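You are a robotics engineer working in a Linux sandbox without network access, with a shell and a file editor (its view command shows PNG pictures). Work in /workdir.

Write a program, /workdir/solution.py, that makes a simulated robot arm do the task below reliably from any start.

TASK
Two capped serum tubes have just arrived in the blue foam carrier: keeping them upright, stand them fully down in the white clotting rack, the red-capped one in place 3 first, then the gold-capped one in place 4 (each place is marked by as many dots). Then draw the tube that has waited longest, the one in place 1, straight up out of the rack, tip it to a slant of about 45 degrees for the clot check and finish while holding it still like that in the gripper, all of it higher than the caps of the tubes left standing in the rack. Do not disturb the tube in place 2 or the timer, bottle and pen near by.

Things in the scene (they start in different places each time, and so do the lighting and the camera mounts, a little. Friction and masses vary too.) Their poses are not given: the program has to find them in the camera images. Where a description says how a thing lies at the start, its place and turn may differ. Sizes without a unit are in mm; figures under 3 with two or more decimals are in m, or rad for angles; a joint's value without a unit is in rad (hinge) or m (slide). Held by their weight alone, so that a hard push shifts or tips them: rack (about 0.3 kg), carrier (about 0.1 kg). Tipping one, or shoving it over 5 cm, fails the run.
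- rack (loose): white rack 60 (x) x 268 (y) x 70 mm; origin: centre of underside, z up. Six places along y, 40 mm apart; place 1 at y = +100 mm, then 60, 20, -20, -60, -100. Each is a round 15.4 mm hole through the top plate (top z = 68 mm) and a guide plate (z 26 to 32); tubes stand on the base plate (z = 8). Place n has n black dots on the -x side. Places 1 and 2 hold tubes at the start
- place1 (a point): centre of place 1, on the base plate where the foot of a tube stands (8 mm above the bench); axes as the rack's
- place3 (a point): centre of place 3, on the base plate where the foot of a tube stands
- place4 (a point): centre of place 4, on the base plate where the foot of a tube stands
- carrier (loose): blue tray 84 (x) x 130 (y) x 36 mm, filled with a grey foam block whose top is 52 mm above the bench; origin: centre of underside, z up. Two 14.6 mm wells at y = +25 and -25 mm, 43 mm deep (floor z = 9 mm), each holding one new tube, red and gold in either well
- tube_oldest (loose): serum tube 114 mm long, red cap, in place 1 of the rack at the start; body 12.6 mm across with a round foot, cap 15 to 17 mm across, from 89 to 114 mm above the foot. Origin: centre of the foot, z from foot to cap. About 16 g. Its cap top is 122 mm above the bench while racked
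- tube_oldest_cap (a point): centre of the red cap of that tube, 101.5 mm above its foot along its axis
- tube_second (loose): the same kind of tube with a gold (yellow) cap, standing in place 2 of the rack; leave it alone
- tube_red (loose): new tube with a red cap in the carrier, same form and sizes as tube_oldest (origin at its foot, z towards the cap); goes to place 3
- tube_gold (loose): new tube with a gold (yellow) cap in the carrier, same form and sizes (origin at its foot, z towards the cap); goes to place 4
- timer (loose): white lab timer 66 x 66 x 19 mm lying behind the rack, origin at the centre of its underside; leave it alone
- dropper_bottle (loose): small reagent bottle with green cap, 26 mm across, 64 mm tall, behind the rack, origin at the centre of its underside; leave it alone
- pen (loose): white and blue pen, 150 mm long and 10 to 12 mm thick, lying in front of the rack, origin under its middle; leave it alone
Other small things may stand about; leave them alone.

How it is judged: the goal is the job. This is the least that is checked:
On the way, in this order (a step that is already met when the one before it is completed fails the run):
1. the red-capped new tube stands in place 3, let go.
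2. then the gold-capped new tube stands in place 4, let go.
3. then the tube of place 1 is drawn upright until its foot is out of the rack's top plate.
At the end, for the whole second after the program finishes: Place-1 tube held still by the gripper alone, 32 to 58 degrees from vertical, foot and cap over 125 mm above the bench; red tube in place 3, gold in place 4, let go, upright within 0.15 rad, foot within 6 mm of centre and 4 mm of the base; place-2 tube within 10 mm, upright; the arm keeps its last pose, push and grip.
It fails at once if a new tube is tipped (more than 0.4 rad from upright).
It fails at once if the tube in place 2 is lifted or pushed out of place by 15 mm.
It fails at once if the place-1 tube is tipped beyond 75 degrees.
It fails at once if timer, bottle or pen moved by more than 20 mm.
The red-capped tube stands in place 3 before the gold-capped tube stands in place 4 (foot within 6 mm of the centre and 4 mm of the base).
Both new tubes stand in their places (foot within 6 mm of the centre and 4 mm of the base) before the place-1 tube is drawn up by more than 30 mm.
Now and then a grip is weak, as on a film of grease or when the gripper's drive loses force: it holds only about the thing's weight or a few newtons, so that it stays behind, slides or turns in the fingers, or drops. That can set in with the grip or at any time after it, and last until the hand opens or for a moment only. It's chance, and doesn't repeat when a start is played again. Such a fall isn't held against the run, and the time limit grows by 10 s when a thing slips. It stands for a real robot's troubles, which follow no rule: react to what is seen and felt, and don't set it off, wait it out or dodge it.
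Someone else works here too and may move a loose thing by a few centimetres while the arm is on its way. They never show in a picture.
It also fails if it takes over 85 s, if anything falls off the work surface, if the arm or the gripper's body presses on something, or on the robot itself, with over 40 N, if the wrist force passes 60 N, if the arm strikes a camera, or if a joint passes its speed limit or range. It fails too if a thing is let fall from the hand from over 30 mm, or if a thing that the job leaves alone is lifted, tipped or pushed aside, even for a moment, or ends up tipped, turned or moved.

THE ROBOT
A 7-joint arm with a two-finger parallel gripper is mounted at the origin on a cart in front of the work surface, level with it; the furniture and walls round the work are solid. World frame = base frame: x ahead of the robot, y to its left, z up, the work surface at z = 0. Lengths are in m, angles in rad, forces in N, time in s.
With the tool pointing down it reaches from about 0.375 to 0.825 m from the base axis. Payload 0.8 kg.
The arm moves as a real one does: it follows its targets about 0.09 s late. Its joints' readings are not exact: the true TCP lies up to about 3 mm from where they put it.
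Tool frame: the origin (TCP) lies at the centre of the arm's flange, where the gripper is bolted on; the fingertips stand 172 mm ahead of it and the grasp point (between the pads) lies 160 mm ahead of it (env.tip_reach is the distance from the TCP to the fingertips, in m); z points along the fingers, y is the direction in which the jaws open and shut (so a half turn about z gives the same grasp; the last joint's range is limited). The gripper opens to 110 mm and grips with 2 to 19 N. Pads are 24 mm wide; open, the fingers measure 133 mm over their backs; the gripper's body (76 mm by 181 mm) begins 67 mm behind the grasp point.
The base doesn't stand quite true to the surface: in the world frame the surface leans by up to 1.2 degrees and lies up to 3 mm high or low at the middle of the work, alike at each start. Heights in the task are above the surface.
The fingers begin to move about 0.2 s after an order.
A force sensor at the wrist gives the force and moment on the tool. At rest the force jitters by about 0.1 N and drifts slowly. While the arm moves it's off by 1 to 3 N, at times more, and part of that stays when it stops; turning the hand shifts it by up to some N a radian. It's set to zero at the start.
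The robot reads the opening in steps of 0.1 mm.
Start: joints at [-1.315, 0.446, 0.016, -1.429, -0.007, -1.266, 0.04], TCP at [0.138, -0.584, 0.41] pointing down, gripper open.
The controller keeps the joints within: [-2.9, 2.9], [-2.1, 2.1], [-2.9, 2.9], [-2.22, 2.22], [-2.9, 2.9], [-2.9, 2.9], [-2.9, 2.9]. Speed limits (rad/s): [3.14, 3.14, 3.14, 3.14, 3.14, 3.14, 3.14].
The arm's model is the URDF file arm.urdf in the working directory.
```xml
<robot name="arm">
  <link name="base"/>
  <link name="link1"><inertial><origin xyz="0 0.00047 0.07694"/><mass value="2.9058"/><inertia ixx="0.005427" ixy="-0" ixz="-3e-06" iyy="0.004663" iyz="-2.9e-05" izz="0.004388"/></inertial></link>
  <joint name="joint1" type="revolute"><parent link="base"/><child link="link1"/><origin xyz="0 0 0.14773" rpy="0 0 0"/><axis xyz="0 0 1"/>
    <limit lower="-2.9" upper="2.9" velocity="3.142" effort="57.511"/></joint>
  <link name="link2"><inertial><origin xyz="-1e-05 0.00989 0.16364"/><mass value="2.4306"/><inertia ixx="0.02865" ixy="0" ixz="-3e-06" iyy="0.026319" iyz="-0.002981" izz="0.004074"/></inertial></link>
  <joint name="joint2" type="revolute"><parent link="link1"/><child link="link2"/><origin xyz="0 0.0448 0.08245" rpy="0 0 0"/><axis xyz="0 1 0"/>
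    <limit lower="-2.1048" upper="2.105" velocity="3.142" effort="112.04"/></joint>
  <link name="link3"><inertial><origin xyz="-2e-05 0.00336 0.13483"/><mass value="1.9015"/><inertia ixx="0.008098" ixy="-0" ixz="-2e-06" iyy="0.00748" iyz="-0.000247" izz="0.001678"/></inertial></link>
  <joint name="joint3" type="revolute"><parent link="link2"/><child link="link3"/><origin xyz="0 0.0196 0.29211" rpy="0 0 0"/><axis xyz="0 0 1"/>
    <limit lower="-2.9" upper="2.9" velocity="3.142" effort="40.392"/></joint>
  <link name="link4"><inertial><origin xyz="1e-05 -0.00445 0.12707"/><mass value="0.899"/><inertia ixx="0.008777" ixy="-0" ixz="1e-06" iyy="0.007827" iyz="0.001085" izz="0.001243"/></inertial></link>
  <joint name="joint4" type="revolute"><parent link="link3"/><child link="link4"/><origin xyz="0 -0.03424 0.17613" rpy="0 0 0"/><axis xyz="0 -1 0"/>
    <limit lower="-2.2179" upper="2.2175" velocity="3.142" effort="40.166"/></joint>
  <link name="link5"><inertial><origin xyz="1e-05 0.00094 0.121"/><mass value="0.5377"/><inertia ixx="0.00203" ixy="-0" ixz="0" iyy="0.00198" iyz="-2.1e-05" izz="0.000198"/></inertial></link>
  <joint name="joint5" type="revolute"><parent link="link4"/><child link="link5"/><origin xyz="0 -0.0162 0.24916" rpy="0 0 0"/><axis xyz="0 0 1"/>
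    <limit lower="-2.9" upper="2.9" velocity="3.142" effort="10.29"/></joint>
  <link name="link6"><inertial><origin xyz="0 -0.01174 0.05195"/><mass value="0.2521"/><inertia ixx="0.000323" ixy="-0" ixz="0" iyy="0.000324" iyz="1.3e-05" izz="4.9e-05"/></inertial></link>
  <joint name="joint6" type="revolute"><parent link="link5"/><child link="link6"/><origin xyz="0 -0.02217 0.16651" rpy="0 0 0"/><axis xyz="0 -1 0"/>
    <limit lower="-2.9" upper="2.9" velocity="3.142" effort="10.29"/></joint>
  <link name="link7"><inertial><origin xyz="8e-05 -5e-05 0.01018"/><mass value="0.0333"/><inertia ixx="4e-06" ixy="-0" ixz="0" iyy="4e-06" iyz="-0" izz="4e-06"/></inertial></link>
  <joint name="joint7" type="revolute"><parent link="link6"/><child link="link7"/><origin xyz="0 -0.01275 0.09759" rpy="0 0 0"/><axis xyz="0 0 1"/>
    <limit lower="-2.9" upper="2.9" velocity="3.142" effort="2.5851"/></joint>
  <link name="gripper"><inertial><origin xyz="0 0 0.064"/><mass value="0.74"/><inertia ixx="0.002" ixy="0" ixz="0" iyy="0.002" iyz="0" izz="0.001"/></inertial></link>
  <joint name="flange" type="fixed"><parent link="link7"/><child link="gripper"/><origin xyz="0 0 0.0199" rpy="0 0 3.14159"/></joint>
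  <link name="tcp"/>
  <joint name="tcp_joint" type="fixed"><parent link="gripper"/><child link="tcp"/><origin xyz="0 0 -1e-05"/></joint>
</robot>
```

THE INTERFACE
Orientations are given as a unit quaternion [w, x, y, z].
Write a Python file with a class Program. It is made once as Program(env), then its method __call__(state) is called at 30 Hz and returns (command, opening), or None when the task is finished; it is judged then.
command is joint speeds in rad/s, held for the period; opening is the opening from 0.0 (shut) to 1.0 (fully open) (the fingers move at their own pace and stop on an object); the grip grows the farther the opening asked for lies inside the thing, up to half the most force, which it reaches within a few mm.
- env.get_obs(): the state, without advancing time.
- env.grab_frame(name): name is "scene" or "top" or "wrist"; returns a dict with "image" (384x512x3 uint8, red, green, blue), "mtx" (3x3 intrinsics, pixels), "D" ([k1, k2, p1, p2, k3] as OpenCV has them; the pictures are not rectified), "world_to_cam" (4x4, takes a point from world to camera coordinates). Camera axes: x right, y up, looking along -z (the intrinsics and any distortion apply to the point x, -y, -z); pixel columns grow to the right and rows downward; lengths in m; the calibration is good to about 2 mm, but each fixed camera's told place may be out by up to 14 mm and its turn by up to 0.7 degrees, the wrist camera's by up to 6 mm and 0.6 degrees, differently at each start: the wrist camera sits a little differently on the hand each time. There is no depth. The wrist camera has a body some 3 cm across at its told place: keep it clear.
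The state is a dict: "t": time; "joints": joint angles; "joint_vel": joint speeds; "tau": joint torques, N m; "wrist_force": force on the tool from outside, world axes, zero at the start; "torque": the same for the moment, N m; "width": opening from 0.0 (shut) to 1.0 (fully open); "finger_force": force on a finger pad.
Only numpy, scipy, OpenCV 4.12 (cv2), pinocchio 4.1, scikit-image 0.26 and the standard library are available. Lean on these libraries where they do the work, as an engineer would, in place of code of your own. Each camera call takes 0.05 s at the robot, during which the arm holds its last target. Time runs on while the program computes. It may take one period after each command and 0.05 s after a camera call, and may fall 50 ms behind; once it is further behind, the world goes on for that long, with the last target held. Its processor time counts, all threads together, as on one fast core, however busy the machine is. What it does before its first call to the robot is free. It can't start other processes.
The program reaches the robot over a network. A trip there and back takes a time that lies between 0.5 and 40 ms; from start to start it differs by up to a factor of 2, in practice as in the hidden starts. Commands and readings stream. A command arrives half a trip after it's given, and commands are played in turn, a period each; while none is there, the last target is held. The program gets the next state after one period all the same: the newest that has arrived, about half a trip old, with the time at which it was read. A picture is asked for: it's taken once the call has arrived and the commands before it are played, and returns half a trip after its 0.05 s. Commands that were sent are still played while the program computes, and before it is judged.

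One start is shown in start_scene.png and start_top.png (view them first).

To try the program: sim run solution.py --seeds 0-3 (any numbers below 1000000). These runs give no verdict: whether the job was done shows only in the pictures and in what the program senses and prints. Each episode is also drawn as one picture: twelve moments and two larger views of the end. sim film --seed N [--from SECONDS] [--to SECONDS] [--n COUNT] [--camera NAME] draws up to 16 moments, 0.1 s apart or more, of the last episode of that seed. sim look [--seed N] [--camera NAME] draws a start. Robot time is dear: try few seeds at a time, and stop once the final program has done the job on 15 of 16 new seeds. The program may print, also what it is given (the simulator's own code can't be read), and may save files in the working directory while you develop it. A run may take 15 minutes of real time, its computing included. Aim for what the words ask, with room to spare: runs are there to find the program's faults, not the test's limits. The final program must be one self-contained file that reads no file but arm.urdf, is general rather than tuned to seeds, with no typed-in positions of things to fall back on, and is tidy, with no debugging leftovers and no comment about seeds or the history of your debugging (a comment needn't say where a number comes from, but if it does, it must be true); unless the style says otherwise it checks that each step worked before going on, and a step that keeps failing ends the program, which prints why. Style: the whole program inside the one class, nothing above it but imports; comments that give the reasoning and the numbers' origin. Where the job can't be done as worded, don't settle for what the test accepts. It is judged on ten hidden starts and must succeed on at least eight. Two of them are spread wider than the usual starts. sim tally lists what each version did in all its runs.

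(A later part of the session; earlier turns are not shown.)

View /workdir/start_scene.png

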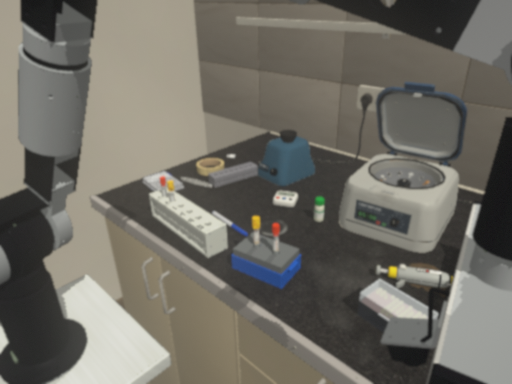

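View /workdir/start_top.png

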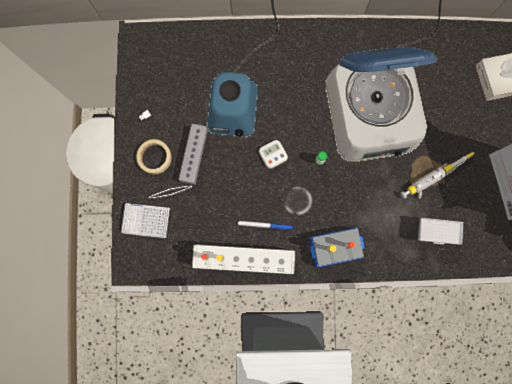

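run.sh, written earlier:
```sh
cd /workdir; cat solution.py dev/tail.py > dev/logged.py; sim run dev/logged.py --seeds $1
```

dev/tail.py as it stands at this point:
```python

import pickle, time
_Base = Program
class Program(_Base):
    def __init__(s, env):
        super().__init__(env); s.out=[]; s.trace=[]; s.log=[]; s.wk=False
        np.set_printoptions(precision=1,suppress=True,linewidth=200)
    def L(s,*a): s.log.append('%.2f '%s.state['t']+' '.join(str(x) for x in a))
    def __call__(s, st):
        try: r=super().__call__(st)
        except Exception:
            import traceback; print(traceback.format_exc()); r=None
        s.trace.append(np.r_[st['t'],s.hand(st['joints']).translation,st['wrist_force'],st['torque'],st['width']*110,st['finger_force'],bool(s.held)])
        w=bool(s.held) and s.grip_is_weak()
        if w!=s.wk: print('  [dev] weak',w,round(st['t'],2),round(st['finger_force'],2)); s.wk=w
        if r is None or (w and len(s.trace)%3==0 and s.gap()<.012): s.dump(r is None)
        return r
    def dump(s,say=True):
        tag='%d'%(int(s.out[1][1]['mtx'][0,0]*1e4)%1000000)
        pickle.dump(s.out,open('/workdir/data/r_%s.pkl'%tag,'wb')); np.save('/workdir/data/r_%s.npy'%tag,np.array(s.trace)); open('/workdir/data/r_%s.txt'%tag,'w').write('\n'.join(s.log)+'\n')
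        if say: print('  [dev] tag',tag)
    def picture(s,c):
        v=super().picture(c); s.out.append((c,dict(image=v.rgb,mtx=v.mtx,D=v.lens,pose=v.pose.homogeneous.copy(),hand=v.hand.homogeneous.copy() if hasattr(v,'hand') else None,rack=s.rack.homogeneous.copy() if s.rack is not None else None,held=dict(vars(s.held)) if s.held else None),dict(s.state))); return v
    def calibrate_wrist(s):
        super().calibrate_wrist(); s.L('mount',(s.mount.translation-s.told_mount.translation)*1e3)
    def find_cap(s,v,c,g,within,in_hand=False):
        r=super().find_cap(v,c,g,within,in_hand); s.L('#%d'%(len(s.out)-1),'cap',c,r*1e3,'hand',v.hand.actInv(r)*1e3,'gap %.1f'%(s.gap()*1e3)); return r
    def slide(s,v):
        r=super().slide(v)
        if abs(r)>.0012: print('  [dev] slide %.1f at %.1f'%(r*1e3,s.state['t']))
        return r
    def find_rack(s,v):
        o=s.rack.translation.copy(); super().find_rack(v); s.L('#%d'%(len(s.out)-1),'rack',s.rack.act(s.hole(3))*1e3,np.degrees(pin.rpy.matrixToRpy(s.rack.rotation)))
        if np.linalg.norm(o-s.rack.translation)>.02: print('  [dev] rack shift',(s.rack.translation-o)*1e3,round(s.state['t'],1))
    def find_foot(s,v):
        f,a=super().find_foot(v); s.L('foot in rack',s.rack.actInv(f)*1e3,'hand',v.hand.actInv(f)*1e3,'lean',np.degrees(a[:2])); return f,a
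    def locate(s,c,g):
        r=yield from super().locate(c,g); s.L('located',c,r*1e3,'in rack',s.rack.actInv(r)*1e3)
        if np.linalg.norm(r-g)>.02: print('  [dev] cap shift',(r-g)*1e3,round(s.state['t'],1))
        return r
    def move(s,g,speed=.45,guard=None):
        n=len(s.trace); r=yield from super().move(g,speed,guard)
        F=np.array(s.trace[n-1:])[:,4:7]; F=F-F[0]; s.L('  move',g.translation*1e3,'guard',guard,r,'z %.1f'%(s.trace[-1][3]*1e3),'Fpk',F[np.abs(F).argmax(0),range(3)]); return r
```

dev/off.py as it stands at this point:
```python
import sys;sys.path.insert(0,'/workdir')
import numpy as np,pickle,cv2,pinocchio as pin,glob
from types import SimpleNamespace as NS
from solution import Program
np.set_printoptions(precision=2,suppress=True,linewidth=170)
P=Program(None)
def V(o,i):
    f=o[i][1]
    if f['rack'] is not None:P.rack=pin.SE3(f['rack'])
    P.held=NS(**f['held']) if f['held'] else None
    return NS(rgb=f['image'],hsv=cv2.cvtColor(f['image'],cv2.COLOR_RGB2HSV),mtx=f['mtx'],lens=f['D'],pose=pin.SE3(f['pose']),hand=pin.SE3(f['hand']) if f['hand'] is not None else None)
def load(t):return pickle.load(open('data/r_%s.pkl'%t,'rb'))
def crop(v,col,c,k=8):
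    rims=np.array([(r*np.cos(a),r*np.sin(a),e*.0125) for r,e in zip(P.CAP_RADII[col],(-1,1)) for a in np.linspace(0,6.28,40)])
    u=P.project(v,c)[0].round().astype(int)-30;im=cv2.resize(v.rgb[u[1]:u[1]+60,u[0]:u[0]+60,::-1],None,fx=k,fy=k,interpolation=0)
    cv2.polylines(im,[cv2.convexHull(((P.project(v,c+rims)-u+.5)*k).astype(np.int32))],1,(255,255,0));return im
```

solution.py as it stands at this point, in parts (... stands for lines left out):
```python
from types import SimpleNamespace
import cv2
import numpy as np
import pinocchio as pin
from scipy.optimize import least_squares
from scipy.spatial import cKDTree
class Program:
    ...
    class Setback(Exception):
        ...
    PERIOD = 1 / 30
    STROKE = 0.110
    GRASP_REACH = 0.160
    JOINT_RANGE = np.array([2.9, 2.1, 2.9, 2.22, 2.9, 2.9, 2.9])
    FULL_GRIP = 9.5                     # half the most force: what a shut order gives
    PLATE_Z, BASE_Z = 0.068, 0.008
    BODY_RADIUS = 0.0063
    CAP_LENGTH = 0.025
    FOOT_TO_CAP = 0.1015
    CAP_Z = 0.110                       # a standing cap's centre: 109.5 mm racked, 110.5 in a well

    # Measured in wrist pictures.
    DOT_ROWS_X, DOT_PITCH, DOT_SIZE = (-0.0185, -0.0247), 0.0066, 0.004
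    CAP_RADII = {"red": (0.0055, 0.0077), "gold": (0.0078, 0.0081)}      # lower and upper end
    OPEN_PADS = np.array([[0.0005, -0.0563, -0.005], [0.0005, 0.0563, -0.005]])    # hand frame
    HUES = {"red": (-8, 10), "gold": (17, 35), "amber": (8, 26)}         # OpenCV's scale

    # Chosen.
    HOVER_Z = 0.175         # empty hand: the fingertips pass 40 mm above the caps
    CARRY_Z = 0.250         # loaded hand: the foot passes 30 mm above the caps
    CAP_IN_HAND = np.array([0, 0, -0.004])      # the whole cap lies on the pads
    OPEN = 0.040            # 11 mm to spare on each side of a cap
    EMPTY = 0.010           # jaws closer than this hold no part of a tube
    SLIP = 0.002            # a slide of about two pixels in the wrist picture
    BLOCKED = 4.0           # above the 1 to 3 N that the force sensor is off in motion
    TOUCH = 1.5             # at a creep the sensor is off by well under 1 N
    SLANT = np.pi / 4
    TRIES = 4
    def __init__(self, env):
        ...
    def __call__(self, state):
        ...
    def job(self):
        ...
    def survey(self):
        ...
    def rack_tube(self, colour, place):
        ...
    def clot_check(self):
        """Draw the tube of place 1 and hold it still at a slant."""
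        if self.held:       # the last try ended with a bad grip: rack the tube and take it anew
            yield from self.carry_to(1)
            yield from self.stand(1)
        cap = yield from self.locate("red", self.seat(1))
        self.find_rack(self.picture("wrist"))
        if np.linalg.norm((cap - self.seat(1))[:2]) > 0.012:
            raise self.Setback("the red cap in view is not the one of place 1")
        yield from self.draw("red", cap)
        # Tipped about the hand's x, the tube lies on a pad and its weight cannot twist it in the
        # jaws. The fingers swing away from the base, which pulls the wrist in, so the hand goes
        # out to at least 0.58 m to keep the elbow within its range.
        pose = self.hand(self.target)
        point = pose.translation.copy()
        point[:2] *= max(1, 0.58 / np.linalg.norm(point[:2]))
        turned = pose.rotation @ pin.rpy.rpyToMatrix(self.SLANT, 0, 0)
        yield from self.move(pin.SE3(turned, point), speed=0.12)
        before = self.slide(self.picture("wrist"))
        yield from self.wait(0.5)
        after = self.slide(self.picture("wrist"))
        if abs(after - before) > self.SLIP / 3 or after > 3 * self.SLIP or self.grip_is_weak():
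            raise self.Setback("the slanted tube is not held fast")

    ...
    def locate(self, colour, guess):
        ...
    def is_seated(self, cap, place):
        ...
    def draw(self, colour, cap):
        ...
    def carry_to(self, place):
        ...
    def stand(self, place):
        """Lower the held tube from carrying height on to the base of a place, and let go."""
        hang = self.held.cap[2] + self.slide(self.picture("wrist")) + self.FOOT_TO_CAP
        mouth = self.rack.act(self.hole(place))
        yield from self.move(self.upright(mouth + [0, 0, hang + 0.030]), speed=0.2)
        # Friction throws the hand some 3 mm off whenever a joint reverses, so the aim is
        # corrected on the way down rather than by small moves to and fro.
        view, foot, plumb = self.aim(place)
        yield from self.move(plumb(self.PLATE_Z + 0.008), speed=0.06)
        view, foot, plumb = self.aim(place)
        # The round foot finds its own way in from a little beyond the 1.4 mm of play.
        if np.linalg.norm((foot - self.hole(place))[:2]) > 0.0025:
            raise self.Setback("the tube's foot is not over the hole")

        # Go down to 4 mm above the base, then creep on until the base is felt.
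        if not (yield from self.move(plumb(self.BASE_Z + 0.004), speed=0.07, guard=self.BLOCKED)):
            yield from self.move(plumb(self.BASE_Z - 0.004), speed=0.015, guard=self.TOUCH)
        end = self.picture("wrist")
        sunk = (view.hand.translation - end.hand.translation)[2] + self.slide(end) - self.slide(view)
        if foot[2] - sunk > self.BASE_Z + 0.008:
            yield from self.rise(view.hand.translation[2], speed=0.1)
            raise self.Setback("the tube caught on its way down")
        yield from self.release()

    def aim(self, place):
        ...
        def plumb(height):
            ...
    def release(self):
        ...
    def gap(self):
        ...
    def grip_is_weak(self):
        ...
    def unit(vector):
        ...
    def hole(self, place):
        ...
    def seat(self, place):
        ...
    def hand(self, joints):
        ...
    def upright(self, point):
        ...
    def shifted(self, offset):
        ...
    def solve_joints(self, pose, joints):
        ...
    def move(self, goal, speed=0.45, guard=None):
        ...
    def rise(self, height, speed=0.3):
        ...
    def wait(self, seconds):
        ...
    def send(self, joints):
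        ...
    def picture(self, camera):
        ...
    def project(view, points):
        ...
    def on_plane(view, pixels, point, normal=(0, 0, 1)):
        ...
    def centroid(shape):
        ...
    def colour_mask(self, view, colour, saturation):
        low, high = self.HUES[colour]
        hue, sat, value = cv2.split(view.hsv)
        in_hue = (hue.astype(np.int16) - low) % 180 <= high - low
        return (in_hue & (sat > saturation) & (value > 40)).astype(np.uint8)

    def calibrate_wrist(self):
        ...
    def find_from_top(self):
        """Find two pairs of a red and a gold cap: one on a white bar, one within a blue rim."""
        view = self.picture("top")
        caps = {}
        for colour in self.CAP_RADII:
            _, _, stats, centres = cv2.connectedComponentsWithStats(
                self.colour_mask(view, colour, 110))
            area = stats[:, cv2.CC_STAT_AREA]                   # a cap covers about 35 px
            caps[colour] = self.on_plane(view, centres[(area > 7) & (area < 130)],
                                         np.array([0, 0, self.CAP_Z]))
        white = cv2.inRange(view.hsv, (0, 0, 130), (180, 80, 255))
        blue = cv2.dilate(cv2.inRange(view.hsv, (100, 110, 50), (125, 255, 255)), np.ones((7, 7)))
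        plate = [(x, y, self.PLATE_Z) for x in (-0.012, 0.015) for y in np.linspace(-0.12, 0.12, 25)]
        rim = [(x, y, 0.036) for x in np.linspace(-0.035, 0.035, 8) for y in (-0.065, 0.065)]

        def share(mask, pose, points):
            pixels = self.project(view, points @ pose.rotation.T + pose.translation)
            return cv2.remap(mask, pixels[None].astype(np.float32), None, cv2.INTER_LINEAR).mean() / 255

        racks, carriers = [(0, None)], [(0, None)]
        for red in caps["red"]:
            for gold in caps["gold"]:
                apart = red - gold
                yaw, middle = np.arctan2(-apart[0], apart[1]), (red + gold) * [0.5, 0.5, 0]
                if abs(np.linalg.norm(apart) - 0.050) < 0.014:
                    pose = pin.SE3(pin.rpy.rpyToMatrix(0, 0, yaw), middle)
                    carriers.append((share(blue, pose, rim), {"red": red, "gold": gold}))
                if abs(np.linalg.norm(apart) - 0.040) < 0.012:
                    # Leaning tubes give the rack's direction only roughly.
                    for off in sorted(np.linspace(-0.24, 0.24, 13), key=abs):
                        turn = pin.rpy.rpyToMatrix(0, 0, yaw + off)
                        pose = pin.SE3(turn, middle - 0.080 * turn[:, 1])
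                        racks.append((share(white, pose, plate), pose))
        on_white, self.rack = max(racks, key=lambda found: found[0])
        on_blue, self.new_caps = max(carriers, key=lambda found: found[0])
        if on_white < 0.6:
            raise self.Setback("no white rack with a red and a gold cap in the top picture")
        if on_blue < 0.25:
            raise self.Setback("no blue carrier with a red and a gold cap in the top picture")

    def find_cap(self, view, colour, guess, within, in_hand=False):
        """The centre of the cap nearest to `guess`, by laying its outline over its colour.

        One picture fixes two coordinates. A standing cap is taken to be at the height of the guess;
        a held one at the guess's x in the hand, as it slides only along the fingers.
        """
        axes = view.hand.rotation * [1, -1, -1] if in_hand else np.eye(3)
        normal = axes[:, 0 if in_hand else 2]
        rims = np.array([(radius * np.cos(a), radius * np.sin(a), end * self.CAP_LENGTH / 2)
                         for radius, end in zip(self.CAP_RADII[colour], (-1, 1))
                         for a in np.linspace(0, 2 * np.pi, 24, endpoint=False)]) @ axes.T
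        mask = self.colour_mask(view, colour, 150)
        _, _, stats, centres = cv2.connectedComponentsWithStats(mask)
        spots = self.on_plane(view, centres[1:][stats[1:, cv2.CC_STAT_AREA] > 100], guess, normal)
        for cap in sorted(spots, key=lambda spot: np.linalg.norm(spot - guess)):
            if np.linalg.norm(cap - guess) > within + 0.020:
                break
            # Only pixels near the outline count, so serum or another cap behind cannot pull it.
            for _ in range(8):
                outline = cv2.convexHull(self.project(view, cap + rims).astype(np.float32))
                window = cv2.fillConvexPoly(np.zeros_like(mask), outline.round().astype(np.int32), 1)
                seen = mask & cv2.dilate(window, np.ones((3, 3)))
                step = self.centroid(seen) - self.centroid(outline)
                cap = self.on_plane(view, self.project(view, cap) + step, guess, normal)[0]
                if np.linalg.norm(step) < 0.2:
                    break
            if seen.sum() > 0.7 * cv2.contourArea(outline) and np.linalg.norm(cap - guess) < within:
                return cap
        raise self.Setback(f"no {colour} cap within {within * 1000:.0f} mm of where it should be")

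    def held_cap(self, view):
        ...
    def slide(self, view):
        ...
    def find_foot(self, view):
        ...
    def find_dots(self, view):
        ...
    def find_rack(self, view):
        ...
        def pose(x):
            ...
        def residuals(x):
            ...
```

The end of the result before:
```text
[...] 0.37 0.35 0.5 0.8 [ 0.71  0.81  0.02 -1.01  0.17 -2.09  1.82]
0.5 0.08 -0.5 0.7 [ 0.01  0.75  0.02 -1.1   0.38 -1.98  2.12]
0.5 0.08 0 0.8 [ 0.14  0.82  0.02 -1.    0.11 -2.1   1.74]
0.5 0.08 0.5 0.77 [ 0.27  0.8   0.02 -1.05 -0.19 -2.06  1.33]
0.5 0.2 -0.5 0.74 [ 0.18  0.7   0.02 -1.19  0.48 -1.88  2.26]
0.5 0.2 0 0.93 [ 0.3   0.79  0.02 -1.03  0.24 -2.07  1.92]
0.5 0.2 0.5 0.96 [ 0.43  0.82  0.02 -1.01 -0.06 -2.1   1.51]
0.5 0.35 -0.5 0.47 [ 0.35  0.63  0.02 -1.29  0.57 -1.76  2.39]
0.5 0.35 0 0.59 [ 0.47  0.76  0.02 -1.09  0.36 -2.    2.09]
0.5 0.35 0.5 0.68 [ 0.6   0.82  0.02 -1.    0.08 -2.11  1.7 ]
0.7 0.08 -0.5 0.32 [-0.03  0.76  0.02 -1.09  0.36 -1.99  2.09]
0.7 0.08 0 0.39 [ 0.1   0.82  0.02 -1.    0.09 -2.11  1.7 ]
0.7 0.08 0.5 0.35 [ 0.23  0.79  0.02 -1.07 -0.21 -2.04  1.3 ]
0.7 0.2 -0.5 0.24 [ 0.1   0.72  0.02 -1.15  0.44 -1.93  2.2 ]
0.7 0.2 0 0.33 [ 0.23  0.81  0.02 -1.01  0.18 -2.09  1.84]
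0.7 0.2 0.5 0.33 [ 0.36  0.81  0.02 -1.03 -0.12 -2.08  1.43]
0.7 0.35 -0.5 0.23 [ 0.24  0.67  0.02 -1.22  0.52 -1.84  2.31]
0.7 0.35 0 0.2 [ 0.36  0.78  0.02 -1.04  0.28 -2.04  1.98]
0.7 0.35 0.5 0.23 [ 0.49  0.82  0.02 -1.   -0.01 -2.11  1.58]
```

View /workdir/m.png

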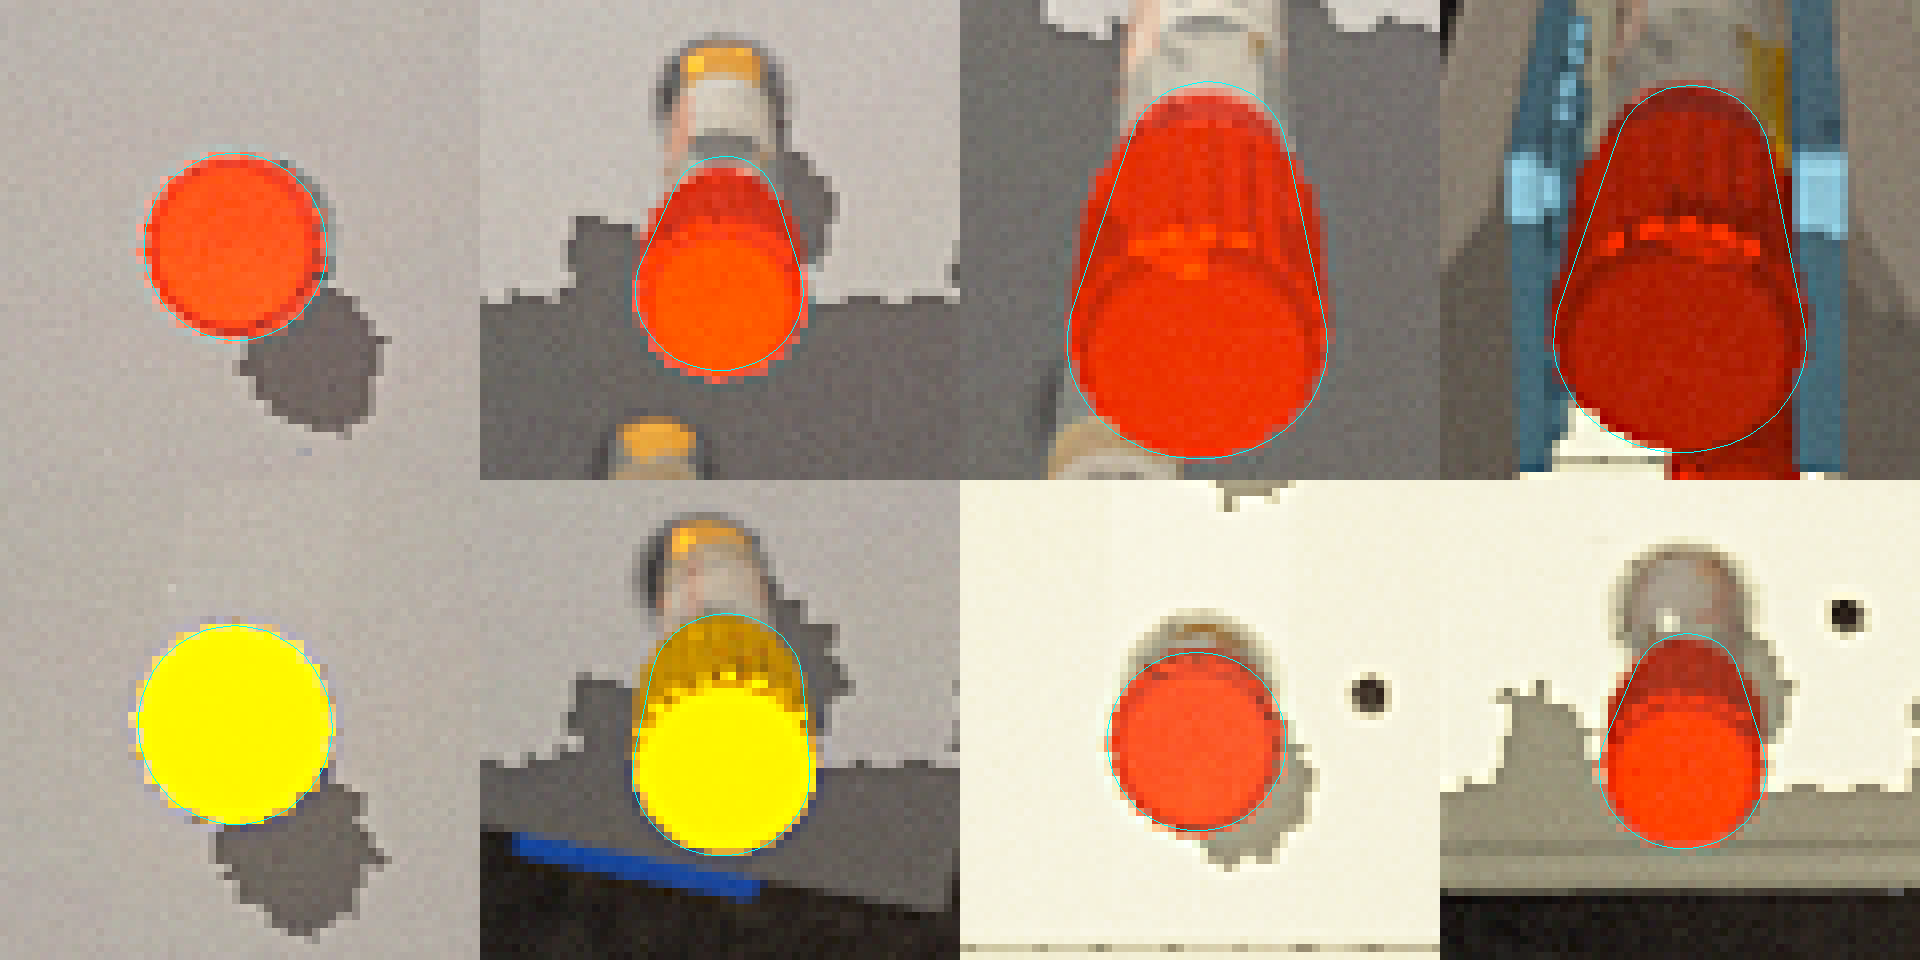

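```bash
cd /workdir; python3 - <<'E'
import sys;sys.path.insert(0,'dev')
from off import *
from scipy.optimize import least_squares
o=load(996177)
t=np.linspace(0,2*np.pi,48,endpoint=False)+.05;U=np.c_[np.cos(t),np.sin(t)]
for col,S in (('red',[(i,(446,-144,107.5)) for i in (3,4,5)]),('red',[(i,(400,280,107)) for i in (32,34,35,46,47,58,59)]),('gold',[(i,(439,-96,108)) for i in (18,19,20)])):
    obs=[]
    for i,g in S:
        v=V(o,i);g=np.array(g)/1e3;n,l=cv2.connectedComponents(P.colour_mask(v,col,150));u=P.project(v,g)[0].astype(int);obs.append((v,g,np.argwhere(l==l[u[1],u[0]])[:,::-1]))
    def res(x):
        Q=np.vstack([np.c_[U*r,np.full(48,z)] for r,z in ((x[0],12.5),(x[1],x[2]),(x[3],-12.5))])/1e3
        return np.concatenate([(P.project(v,Q+g+[x[4+2*k]/1e3,x[5+2*k]/1e3,0])@U.T).max(0)-(p@U.T).max(0)-.15 for k,(v,g,p) in enumerate(obs)])
    r=least_squares(res,np.r_[7.6,7.9,-4,5.5 if col=='red' else 7.7,np.zeros(2*len(obs))]);print(col,r.x,r.fun.std())
E
```

```text
red [ 70.15   9.24 -41.71 -27.79  -4.89  20.63  11.36 -51.29  -8.35  33.37] 124.24221026857403
red [ 7.58  7.6  -1.82  5.24  0.6  -0.87  0.53 -1.45  0.41 -1.77  0.36  1.34  0.31  0.89 -0.45  1.42 -0.47  0.96] 0.3073308267969413
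gold [ 7.38  8.86  7.66  8.14  0.22  0.85  0.02  0.7  -0.19  0.64] 0.4552068675438304
```

```bash
cd /workdir; python3 - <<'E'
s=open('solution.py').read()
def R(a,b):
    global s
    assert a in s,a
    s=s.replace(a,b)
R('''    CAP_RADII = {"red": (0.0055, 0.0077), "gold": (0.0078, 0.0081)}      # lower and upper end
''','''    CAP_RINGS = {"red": ((0.0076, 0.0125), (0.0076, -0.0018), (0.0052, -0.0125)),
                 "gold": ((0.0081, 0.0125), (0.0080, -0.0125))}     # radius, height over the centre
''')
R("    CAP_LENGTH = 0.025\n","")
R("for colour in self.CAP_RADII","for colour in self.CAP_RINGS")
R('''end * self.CAP_LENGTH / 2)
                         for radius, end in zip(self.CAP_RADII[colour], (-1, 1))''','''height)
                         for radius, height in self.CAP_RINGS[colour]''')
R('''        # jaws. The fingers swing away from the base, which pulls the wrist in, so the hand goes
        # out to at least 0.58 m to keep the elbow within its range.
''','''        # jaws. The fingers swing towards the base, as the other way would straighten the wrist
        # into a singularity. At 0.55 m out the tube is over the bench and the elbow still bent.
''')
R("max(1, 0.58 / np.linalg.norm(point[:2]))","0.55 / np.linalg.norm(point[:2])")
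R("rpyToMatrix(self.SLANT","rpyToMatrix(-self.SLANT")
R("point), speed=0.12)","point), speed=0.2)")
R("# Go down to 4 mm above","# Go down to 5 mm above")
R("self.BASE_Z + 0.004","self.BASE_Z + 0.005")
R("self.BASE_Z - 0.004","self.BASE_Z - 0.008")
open('solution.py','w').write(s)
E
rm data/r_*; bash dev/run.sh 2-5; grep -h -E "mount|located|guard 1.5|foot in" data/r_*.txt
```

```text
seed 2: ran (54.24 s)
  peaks (forces smoothed over 0.04 s; joint_speed as a share of its limit): {'wrist_N': 4.95, 'joint_speed': 0.35}
  printed:
    5.0 s, racking the red tube: no red cap within 6 mm of where it should be
    8.3 s, racking the red tube: no red cap within 6 mm of where it should be
      [dev] slide -1.3 at 17.3
      [dev] slide -1.6 at 22.7
      [dev] slide -1.3 at 22.7
      [dev] cap shift [-15.8 -74.7  -5. ] 45.0
    45.0 s, the clot check: the red cap in view is not the one of place 1
      [dev] cap shift [-15.8 -74.8  -4.7] 47.5
    47.5 s, the clot check: the red cap in view is not the one of place 1
      [dev] cap shift [-15.9 -74.9  -4.7] 50.0
    50.0 s, the clot check: the red cap in view is not the one of place 1
      [dev] cap shift [-16.  -74.8  -5. ] 52.6
    52.6 s, the clot check: the red cap in view is not the one of place 1
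    Stopped: the clot check failed 4 times, for the reasons above.
      [dev] tag 996177
seed 3: ran (6.69 s)
  peaks (forces smoothed over 0.04 s; joint_speed as a share of its limit): {'wrist_N': 0.41, 'joint_speed': 0.31}
  printed:
    3.1 s, racking the red tube: no red cap within 80 mm of where it should be
    3.8 s, racking the red tube: no red cap within 80 mm of where it should be
    4.4 s, racking the red tube: no red cap within 80 mm of where it should be
    5.1 s, racking the red tube: no red cap within 80 mm of where it should be
    Stopped: racking the red tube failed 4 times, for the reasons above.
      [dev] tag 996177
seed 4: ran (7.04 s)
  peaks (forces smoothed over 0.04 s; joint_speed as a share of its limit): {'wrist_N': 0.37, 'joint_speed': 0.37}
  printed:
    3.4 s, racking the red tube: no red cap within 80 mm of where it should be
    4.1 s, racking the red tube: no red cap within 80 mm of where it should be
    4.8 s, racking the red tube: no red cap within 80 mm of where it should be
    5.4 s, racking the red tube: no red cap within 80 mm of where it should be
    Stopped: racking the red tube failed 4 times, for the reasons above.
      [dev] tag 996177
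seed 5: ran (46.98 s)
  peaks (forces smoothed over 0.04 s; joint_speed as a share of its limit): {'wrist_N': 5.63, 'joint_speed': 0.38}
  printed:
    Done: both new tubes are racked and the oldest is held at a slant.
      [dev] tag 996177
seed 2 drawn, picture: /workdir/pics/film_13_2.png
seed 3 drawn, picture: /workdir/pics/film_13_3.png
seed 4 drawn, picture: /workdir/pics/film_13_4.png
seed 5 drawn, picture: /workdir/pics/film_13_5.png
4 run
0.09 mount [ 5.5 -0.2  0.3]
4.30 located red [ 580.1 -210.7  104.2] in rack [  66.4 -276.5  104.2]
7.57 located red [ 580.1 -210.8  104.7] in rack [  66.4 -276.7  104.7]
10.84 located red [ 580.1 -210.8  104.3] in rack [  66.4 -276.7  104.3]
18.36 foot in rack [ 0.8 24.6 99.6] hand [-3.3 -0.3 95.9] lean [-0.6 -1. ]
19.46 foot in rack [ 0.7 20.1 75.6] hand [-3.4 -0.2 96.8] lean [-0.  -0.1]
22.73   move [613.7  86.3  95.9] guard 1.5 True z 100.5 Fpk [ 0.7 -0.6  3.5]
25.77 located red [617.2  90.5 105.5] in rack [  2.4  23.5 106.5]
28.07 located gold [ 574.  -163.5  109.8] in rack [  20.6 -233.4  111.6]
35.15 foot in rack [  2.5 -15.4 100.9] hand [-3.9 -1.1 96.9] lean [-1.3 -1.9]
36.39 foot in rack [  0.7 -19.9  75.1] hand [-4.2 -1.1 98.6] lean [-0.1 -0.2]
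39.46   move [604.5  48.5  98.1] guard 1.5 True z 105.7 Fpk [-0.9 -0.6  5.3]
42.49 located gold [607.4  50.3 110.5] in rack [  2.4 -17.5 111. ]
44.97 located red [617.2  90.6 105.5] in rack [  2.4  24.  105.6]
47.51 located red [617.3  90.6 105.1] in rack [  2.4  23.8 105.9]
50.04 located red [617.3  90.5 105.2] in rack [  2.4  23.7 105.8]
52.58 located red [617.2  90.6 105.2] in rack [  2.3  23.8 105.6]
```

```bash
cd /workdir; sed -i "s/int(s.out\[1\]\[1\]\['mtx'\]\[0,0\]\*1e4)/int(s.out[1][1]['pose'][0,3]*1e8)/" dev/tail.py
sed -i 's/e\*.0125) for r,e in zip(P.CAP_RADII\[col\],(-1,1))/e) for r,e in P.CAP_RINGS[col]/' dev/off.py
head -30 data/r_996177.txt; python3 - <<'E'
import sys;sys.path.insert(0,'dev')
from off import *
o=load(996177);ims=[];n=len(o)
for i,col,g in ((2,'red',(580,-211,108)),(3,'red',(580,-211,108)),(4,'red',(580,-211,108)),(11,'red',(580,-211,108)),(n-3,'red',(634,165,109))):
    v=V(o,i);c=np.array(g)/1e3;ims.append(crop(v,col,c,6));u=P.project(v,c+[0,0,.0125])[0].astype(int);print(v.rgb[u[1],u[0]],v.hsv[u[1],u[0]])
cv2.imwrite('m.png',np.hstack(ims))
for fn in glob.glob('data/p1_*'):
  for i in (3,7,14):
    h=cv2.cvtColor(pickle.load(open(fn,'rb'))[i][1]['image'][70:280,180:290],cv2.COLOR_RGB2HSV);k=(h[...,1]>150)&(h[...,2]>40);print(np.bincount(h[k][:,0],minlength=40)[:33])
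E
```

View /workdir/m.png

View /workdir/pics/film_13_5.png

```text
0.09 mount [ 5.5 -0.2  0.3]
3.46   move [ 607.  -164.8  175. ] guard None False z 175.8 Fpk [-2.3  2.7 -2.4]
3.46 #2 cap red [ 580.7 -211.6  110. ] hand [52.8  9.1 65.8] gap 40.0
4.30   move [ 580.7 -211.6  175. ] guard None False z 175.8 Fpk [-1.4  1.8 -1.1]
4.30 #3 cap red [ 579.4 -212.6  110. ] hand [ 0.6  1.6 65.7] gap 40.0
4.30 located red [ 580.1 -210.7  104.2] in rack [  66.4 -276.5  104.2]
5.03   move [ 580.1 -210.7  139.2] guard None False z 139.7 Fpk [ 1.  -0.9  1.7]
5.97   move [ 580.1 -210.7  175. ] guard None False z 175.8 Fpk [-1.3  1.5  1.7]
6.73   move [ 597.1 -163.7  175. ] guard None False z 177.1 Fpk [ 1.8 -2.1 -0.6]
6.73 #5 cap red [ 580.4 -211.5  110. ] hand [51.6  0.1 66.7] gap 40.0
7.57   move [ 580.4 -211.5  175. ] guard None False z 175.3 Fpk [ 1.3 -1.6  1.7]
7.57 #6 cap red [ 579.5 -212.6  110. ] hand [ 0.4  1.6 65. ] gap 40.0
7.57 located red [ 580.1 -210.8  104.7] in rack [  66.4 -276.7  104.7]
8.31   move [ 580.1 -210.8  139.7] guard None False z 140.2 Fpk [-1.2  1.   1. ]
9.24   move [ 580.1 -210.8  175. ] guard None False z 175.7 Fpk [-1.3 -0.7 -1.3]
10.01   move [ 597.1 -163.8  175. ] guard None False z 177.2 Fpk [ 1.4 -1.6 -1. ]
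10.01 #8 cap red [ 580.5 -211.6  110. ] hand [51.4  0.1 66.8] gap 40.0
10.84   move [ 580.5 -211.6  175. ] guard None False z 175.4 Fpk [-1.   0.9 -0.8]
10.84 #9 cap red [ 579.4 -212.7  110. ] hand [ 0.6  1.8 65.2] gap 40.0
10.84 located red [ 580.1 -210.8  104.3] in rack [  66.4 -276.7  104.3]
11.57   move [ 580.1 -210.8  139.3] guard None False z 139.9 Fpk [-0.8 -1.5  1.5]
11.57 #10 cap red [ 580.4 -212.2  104.3] hand [ 1.  -0.7 35.5] gap 40.0
12.78   move [ 580.4 -212.2  100.3] guard 4.0 False z 101.0 Fpk [0.9 0.9 1.2]
12.78 #11 cap red [ 581.7 -211.6  104.3] hand [ 0.1 -0.5 -3.3] gap 40.0
13.52 #12 cap red [ 582.  -211.3  104.3] hand [-1.4 -0.6 -3.3] gap 14.8
14.28   move [ 580.4 -212.2  120.3] guard None False z 120.2 Fpk [ 1.  -0.6 -1.3]
14.28 #13 cap red [ 580.9 -211.5  123.7] hand [-1.4 -0.6 -3.4] gap 14.8
15.78   move [ 580.4 -212.2  250. ] guard None False z 250.7 Fpk [-1.8  1.6  1.7]
17.32   move [618.7  90.7 250. ] guard None False z 251.3 Fpk [ 2.  -2.   2.1]
17.32 #14 rack [614.2  88.1  66.7] [  0.1  -0.  -13.8]
[208  46   1] [  7 254 208]
[255  82   0] [ 10 255 255]
[255  88   0] [ 10 255 255]
[245  61  12] [  6 242 245]
[255 128   0] [ 15 255 255]
[  0   0   2  13  33  26  14  12  31  71  19   1   0   1   2   9   8  24  10  14  29  90 163   0   0   0   0   0   0   0   0   0   0]
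[  0   0   0   0   9  60  66  55 166 132   5   0   0   0   0   1   0   3  12   7  75 234 254   7   1   0   0   0   0   0   0   0   0]
[  0   0   1   3  48 121  58 131 132  10   1   0   1   0   1   0   4   3   6  14  11  11   4  10   5  10  12 182 308   3   1   0   0]
[  1   1   1  11  24 101  79  10   0   0   0   0   0   0   0   0   2   2   7  11   3  15   7   4   3   9   3   6   3   3 228   0   0]
[  4   6   8  23  37  65  53 128 181  71   0   1   1   0   0   1   4   8   4   6   6  62 307 204  10   0   0   0   0   0   0   0   0]
[  0   2   9  35 143 224 114  16   0   0   0   0   0   0   0   0   0   2   2  14  32  72 145  43   3   5   5   7  21 247  50   0   0]
[  0   1   1   6  23  39  24   9   5  42  34  17  19   2   1   5   3  16  25  14  13  35  46  26  22  48  18   9  17  31 207   0   0]
[ 17   9  17  28  36  64 153 134  54   5   0   1   2   1   1   5   0   3   5   6  18  63  68  17  15  61 338  13   2   0   1   0   0]
[ 11   7   5  11  35  63  50  20  12   8  13  60  79  58  44  16   0   6   3   3   7  23  70 258 112   4   2   2  10   3  92   0   0]
```

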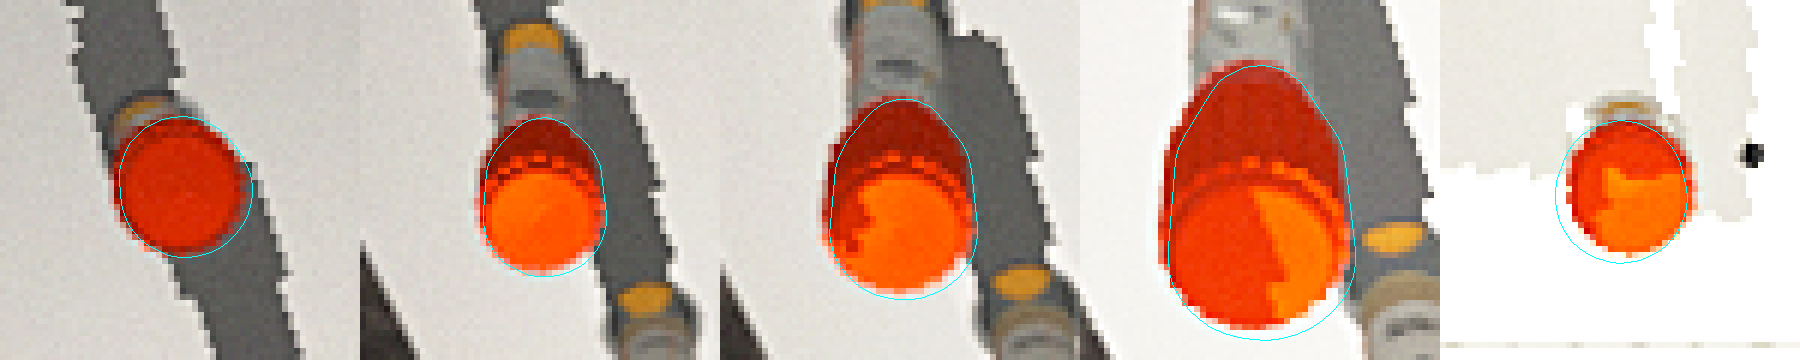

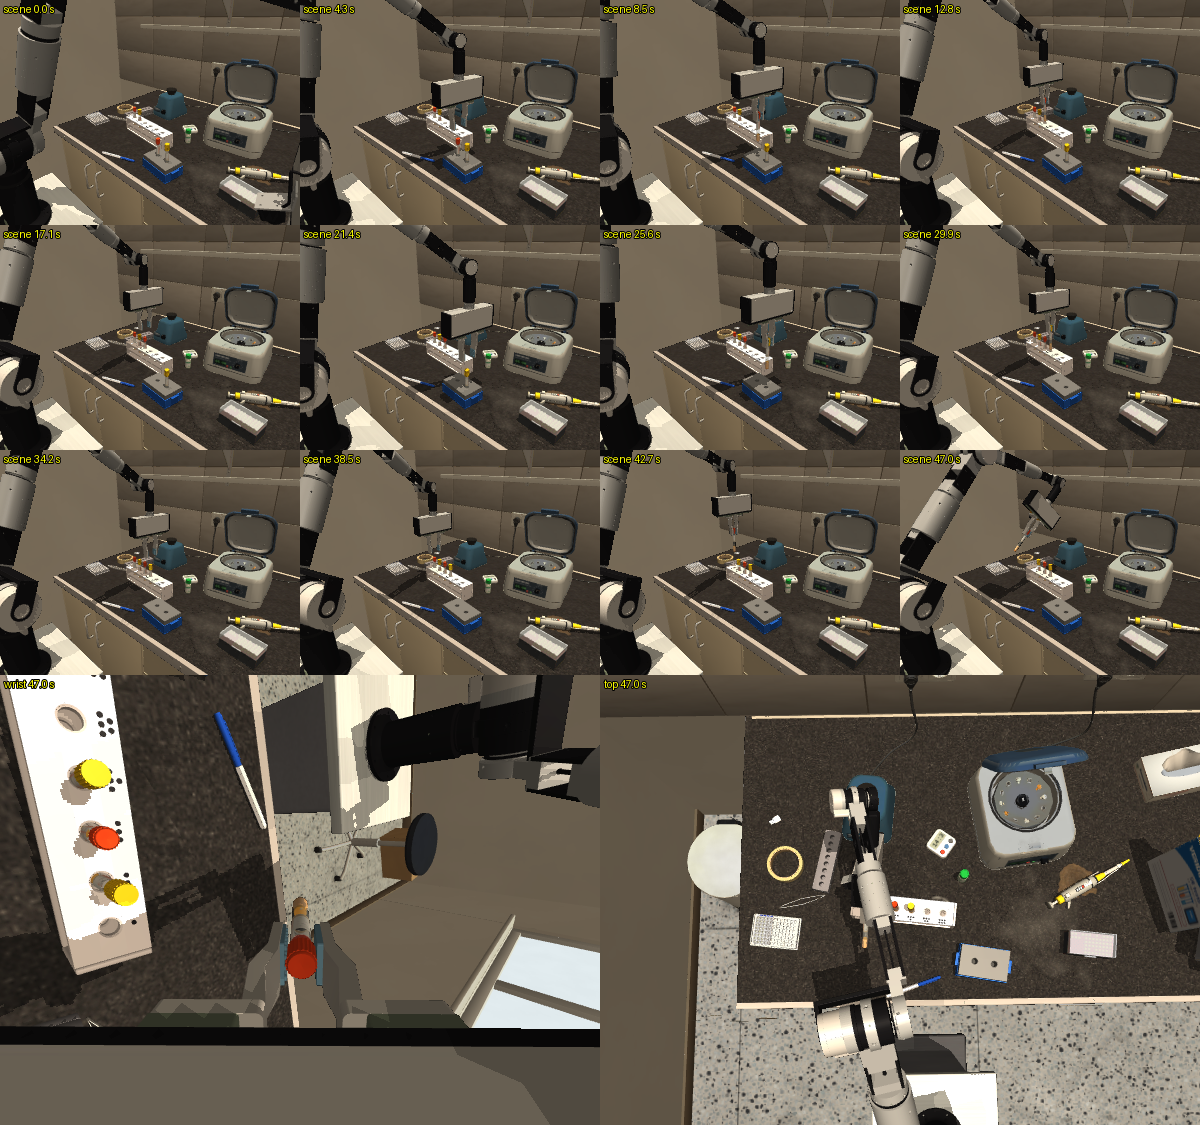

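```bash
cd /workdir; python3 - <<'E'
s=open('solution.py').read()
def R(a,b):
    global s
    assert a in s,a
    s=s.replace(a,b)
R('''        return (in_hue &''','''        if colour in self.CAP_RINGS:
            # In direct light the red channel clips: a red cap turns orange, a gold one yellow.
            orange = (value >= 250) & (hue < 20)
            in_hue = in_hue | orange if colour == "red" else in_hue & ~orange
        return (in_hue &''')
open('solution.py','w').write(s)
E
rm data/r_*; bash dev/run.sh 2-4; grep -E "mount|located|guard 1.5|foot in" data/r_*.txt | cut -c8-
```

```text
seed 2: ran (47.28 s)
  peaks (forces smoothed over 0.04 s; joint_speed as a share of its limit): {'wrist_N': 4.54, 'joint_speed': 0.35}
  printed:
    Done: both new tubes are racked and the oldest is held at a slant.
      [dev] tag 289496
seed 3: ran (47.38 s)
  peaks (forces smoothed over 0.04 s; joint_speed as a share of its limit): {'wrist_N': 5.95, 'joint_speed': 0.36}
  printed:
    Done: both new tubes are racked and the oldest is held at a slant.
      [dev] tag 728274
seed 4: ran (47.76 s)
  peaks (forces smoothed over 0.04 s; joint_speed as a share of its limit): {'wrist_N': 5.03, 'joint_speed': 0.37}
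  printed:
    Done: both new tubes are racked and the oldest is held at a slant.
      [dev] tag 389612
seed 2 drawn, picture: /workdir/pics/film_16_2.png
seed 3 drawn, picture: /workdir/pics/film_16_3.png
seed 4 drawn, picture: /workdir/pics/film_16_4.png
3 run
289496.txt:0.09 mount [ 5.5 -0.2  0.3]
289496.txt:4.30 located red [ 580.5 -211.1  106.3] in rack [  67.  -276.8  106.3]
289496.txt:11.78 foot in rack [ 1.  22.8 99.8] hand [-2.  -0.3 97.3] lean [-0.6 -1. ]
289496.txt:12.88 foot in rack [ 0.5 20.3 75.7] hand [-2.1 -0.3 98.1] lean [-0.1 -0.1]
289496.txt:16.15   move [614.2  87.6  97.1] guard 1.5 True z 102.3 Fpk [-0.8  0.9  4.8]
289496.txt:19.18 located red [617.1  90.2 106.3] in rack [  2.4  23.2 107.3]
289496.txt:21.49 located gold [ 574.  -163.5  110.1] in rack [  20.8 -233.2  112. ]
289496.txt:28.57 foot in rack [  2.5 -15.4 100. ] hand [-4.  -1.  96.9] lean [-1.3 -2. ]
289496.txt:29.77 foot in rack [  0.6 -19.6  75.4] hand [-4.3 -1.1 98.6] lean [-0.1 -0.2]
289496.txt:32.81   move [604.5  48.6  98.1] guard 1.5 True z 106.0 Fpk [-0.9 -0.5  4.6]
289496.txt:35.85 located gold [607.5  50.5 110. ] in rack [  2.4 -17.4 110.6]
289496.txt:38.02 located red [632.8 164.7 108. ] in rack [ -0.1  99.6 107.5]
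389612.txt:0.09 mount [-0.   0.7 -3.6]
389612.txt:4.25 located red [ 534.6 -151.2  105.8] in rack [  59.5 -258.4  105.8]
389612.txt:12.30 foot in rack [  2.8  23.3 100.1] hand [-2.3 -1.  97.9] lean [-1.1 -1.1]
389612.txt:13.45 foot in rack [ 0.6 20.3 76.3] hand [-2.3 -0.7 98.5] lean [ 0.1 -0.1]
389612.txt:16.73   move [565.1 132.6  96.7] guard 1.5 True z 101.8 Fpk [-1.   0.5  4.9]
389612.txt:19.78 located red [567.8 134.8 105.5] in rack [  2.3  22.8 107.3]
389612.txt:22.04 located gold [543.8 -99.3 108.9] in rack [  33.6 -210.2  111.3]
389612.txt:29.16 foot in rack [  3.9 -20.5  99.9] hand [ 1.6 -2.  97.4] lean [-1.2  1. ]
389612.txt:30.31 foot in rack [  0.6 -19.3  75.5] hand [ 1.3 -2.1 98.4] lean [-0.1 -0.2]
389612.txt:33.45   move [555.5  93.8  97.8] guard 1.5 True z 104.6 Fpk [0.4 0.5 5.4]
389612.txt:36.51 located gold [557.7  95.5 108.5] in rack [  1.7 -17.4 109.1]
389612.txt:38.70 located red [584.  209.6 106.3] in rack [  0.6  99.9 106.2]
728274.txt:0.09 mount [0.7 0.6 3.6]
728274.txt:3.83 located red [ 556.6 -190.7  104. ] in rack [  57.7 -265.6  104. ]
728274.txt:11.82 foot in rack [ 3.  22.1 98.8] hand [-1.4 -1.1 97.9] lean [-1.  -0.6]
728274.txt:12.86 foot in rack [ 1.  20.3 75.6] hand [-1.5 -1.2 98.4] lean [-0.1 -0.1]
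728274.txt:16.26   move [490.9 105.8  96.3] guard 1.5 True z 99.0 Fpk [ 0.7 -0.4  4.1]
728274.txt:19.30 located red [492.3 109.5 104.8] in rack [  1.9  23.2 107. ]
728274.txt:21.77 located gold [ 554.7 -243.6  108.4] in rack [  43.4 -332.9  111.6]
728274.txt:29.16 foot in rack [  3.3 -17.5 101.2] hand [-2.6 -2.3 96.6] lean [-1.5 -1.5]
728274.txt:30.39 foot in rack [  0.9 -19.4  74.6] hand [-3.1 -2.3 98.2] lean [-0.  -0.3]
728274.txt:33.50   move [492.9  66.1  96.4] guard 1.5 True z 103.3 Fpk [ 0.4 -0.6  6.9]
728274.txt:36.57 located gold [494.5  68.8 108.7] in rack [  2.1 -17.3 110.6]
728274.txt:38.74 located red [485.8 185.9 105.6] in rack [  0.1 100.  107. ]
```

```bash
cd /workdir; grep -h -E "#(3|4|5|3[2-5]) cap|located red" data/r_*.txt | cut -c1-90; mkdir -p old; mv data/r_* old/; bash dev/run.sh 6-13
```

```text
4.30 #3 cap red [ 580.1 -212.4  110. ] hand [ 0.2  1.1 65.7] gap 40.0
4.30 located red [ 580.5 -211.1  106.3] in rack [  67.  -276.8  106.3]
5.03 #4 cap red [ 580.6 -211.2  106.3] hand [-1.   0.  35.5] gap 40.0
6.23 #5 cap red [ 580.7 -211.2  106.3] hand [-0.   0.5 -3.3] gap 40.0
19.18 located red [617.1  90.2 106.3] in rack [  2.4  23.2 107.3]
38.02 located red [632.8 164.7 108. ] in rack [ -0.1  99.6 107.5]
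38.79 #33 cap red [632.8 164.4 108. ] hand [-0.5  0.4 35.5] gap 40.0
39.99 #34 cap red [632.9 164.6 108. ] hand [ 0.1  0.3 -3.3] gap 40.0
40.73 #35 cap red [633.1 164.6 108. ] hand [ 0.1  0.2 -3.3] gap 14.9
4.25 #3 cap red [ 534.3 -152.6  110. ] hand [ 0.6  1.  65.5] gap 40.0
4.25 located red [ 534.6 -151.2  105.8] in rack [  59.5 -258.4  105.8]
4.99 #4 cap red [ 534.5 -151.2  105.8] hand [-0.7  1.  35.4] gap 40.0
6.21 #5 cap red [ 534.3 -151.2  105.8] hand [ 0.   0.7 -3.4] gap 40.0
19.78 located red [567.8 134.8 105.5] in rack [  2.3  22.8 107.3]
38.70 #32 cap red [583.7 208.4 110. ] hand [ 1.1  1.4 66. ] gap 40.0
38.70 located red [584.  209.6 106.3] in rack [  0.6  99.9 106.2]
39.52 #34 cap red [583.9 209.6 106.3] hand [-0.8  0.7 35.4] gap 40.0
40.73 #35 cap red [583.7 209.5 106.3] hand [ 0.3  0.7 -3.3] gap 40.0
3.83 #3 cap red [ 556.7 -192.8  110. ] hand [ 0.5  0.6 65.5] gap 40.0
3.83 located red [ 556.6 -190.7  104. ] in rack [  57.7 -265.6  104. ]
4.57 #4 cap red [ 556.3 -190.6  104. ] hand [-1.5  0.7 35.3] gap 40.0
5.78 #5 cap red [ 555.9 -190.2  104. ] hand [-0.6  0.9 -3.3] gap 40.0
19.30 located red [492.3 109.5 104.8] in rack [  1.9  23.2 107. ]
38.74 #32 cap red [485.9 184.4 110. ] hand [ 0.8  1.3 65.7] gap 40.0
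38.74 located red [485.8 185.9 105.6] in rack [  0.1 100.  107. ]
39.55 #34 cap red [485.4 185.8 105.6] hand [-0.7  0.7 35.4] gap 40.0
40.75 #35 cap red [485.2 185.6 105.6] hand [ 0.3  0.9 -3.4] gap 40.0
seed 6: ran (47.37 s)
  peaks (forces smoothed over 0.04 s; joint_speed as a share of its limit): {'wrist_N': 7.18, 'joint_speed': 0.35}
  printed:
    Done: both new tubes are racked and the oldest is held at a slant.
      [dev] tag 467447
seed 7: ran (47.28 s)
  peaks (forces smoothed over 0.04 s; joint_speed as a share of its limit): {'wrist_N': 5.51, 'joint_speed': 0.36}
  printed:
    Done: both new tubes are racked and the oldest is held at a slant.
      [dev] tag 931630
seed 8: ran (46.59 s)
  peaks (forces smoothed over 0.04 s; joint_speed as a share of its limit): {'wrist_N': 5.35, 'joint_speed': 0.36}
  printed:
      [dev] weak True 6.24 2.96
      [dev] weak False 6.62 9.64
      [dev] slide 1.8 at 7.0
      [dev] slide 1.3 at 10.3
      [dev] slide 1.7 at 15.7
      [dev] slide 1.9 at 15.7
    Done: both new tubes are racked and the oldest is held at a slant.
      [dev] tag 919744
seed 9: ran (46.26 s)
  peaks (forces smoothed over 0.04 s; joint_speed as a share of its limit): {'wrist_N': 5.11, 'joint_speed': 0.36}
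  printed:
    Done: both new tubes are racked and the oldest is held at a slant.
      [dev] tag 314168
seed 10: ran (47.62 s)
  peaks (forces smoothed over 0.04 s; joint_speed as a share of its limit): {'wrist_N': 4.42, 'joint_speed': 0.37}
  printed:
      [dev] weak True 6.51 3.96
      [dev] weak False 6.89 9.46
      [dev] slide 1.4 at 15.8
      [dev] slide 1.5 at 15.8
    Done: both new tubes are racked and the oldest is held at a slant.
      [dev] tag 365054
seed 11: ran (47.89 s)
  peaks (forces smoothed over 0.04 s; joint_speed as a share of its limit): {'wrist_N': 4.41, 'joint_speed': 0.4}
  printed:
    Done: both new tubes are racked and the oldest is held at a slant.
      [dev] tag 730252
seed 12: ran (47.37 s)
  peaks (forces smoothed over 0.04 s; joint_speed as a share of its limit): {'wrist_N': 5.48, 'joint_speed': 0.36}
  printed:
    Done: both new tubes are racked and the oldest is held at a slant.
      [dev] tag 82579
seed 13: ran (55.25 s)
  peaks (forces smoothed over 0.04 s; joint_speed as a share of its limit): {'wrist_N': 4.88, 'joint_speed': 0.34}
  printed:
      [dev] weak True 41.65 2.63
      [dev] weak False 41.98 9.41
      [dev] slide 3.6 at 42.3
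    43.5 s, the clot check: the grip was weak, so the tube was set down again
    Done: both new tubes are racked and the oldest is held at a slant.
      [dev] tag 426646
seed 6 drawn, picture: /workdir/pics/film_24_6.png
seed 7 drawn, picture: /workdir/pics/film_24_7.png
seed 8 drawn, picture: /workdir/pics/film_24_8.png
seed 9 drawn, picture: /workdir/pics/film_24_9.png
seed 10 drawn, picture: /workdir/pics/film_24_10.png
seed 11 drawn, picture: /workdir/pics/film_24_11.png
seed 12 drawn, picture: /workdir/pics/film_24_12.png
seed 13 drawn, picture: /workdir/pics/film_24_13.png
8 run
```

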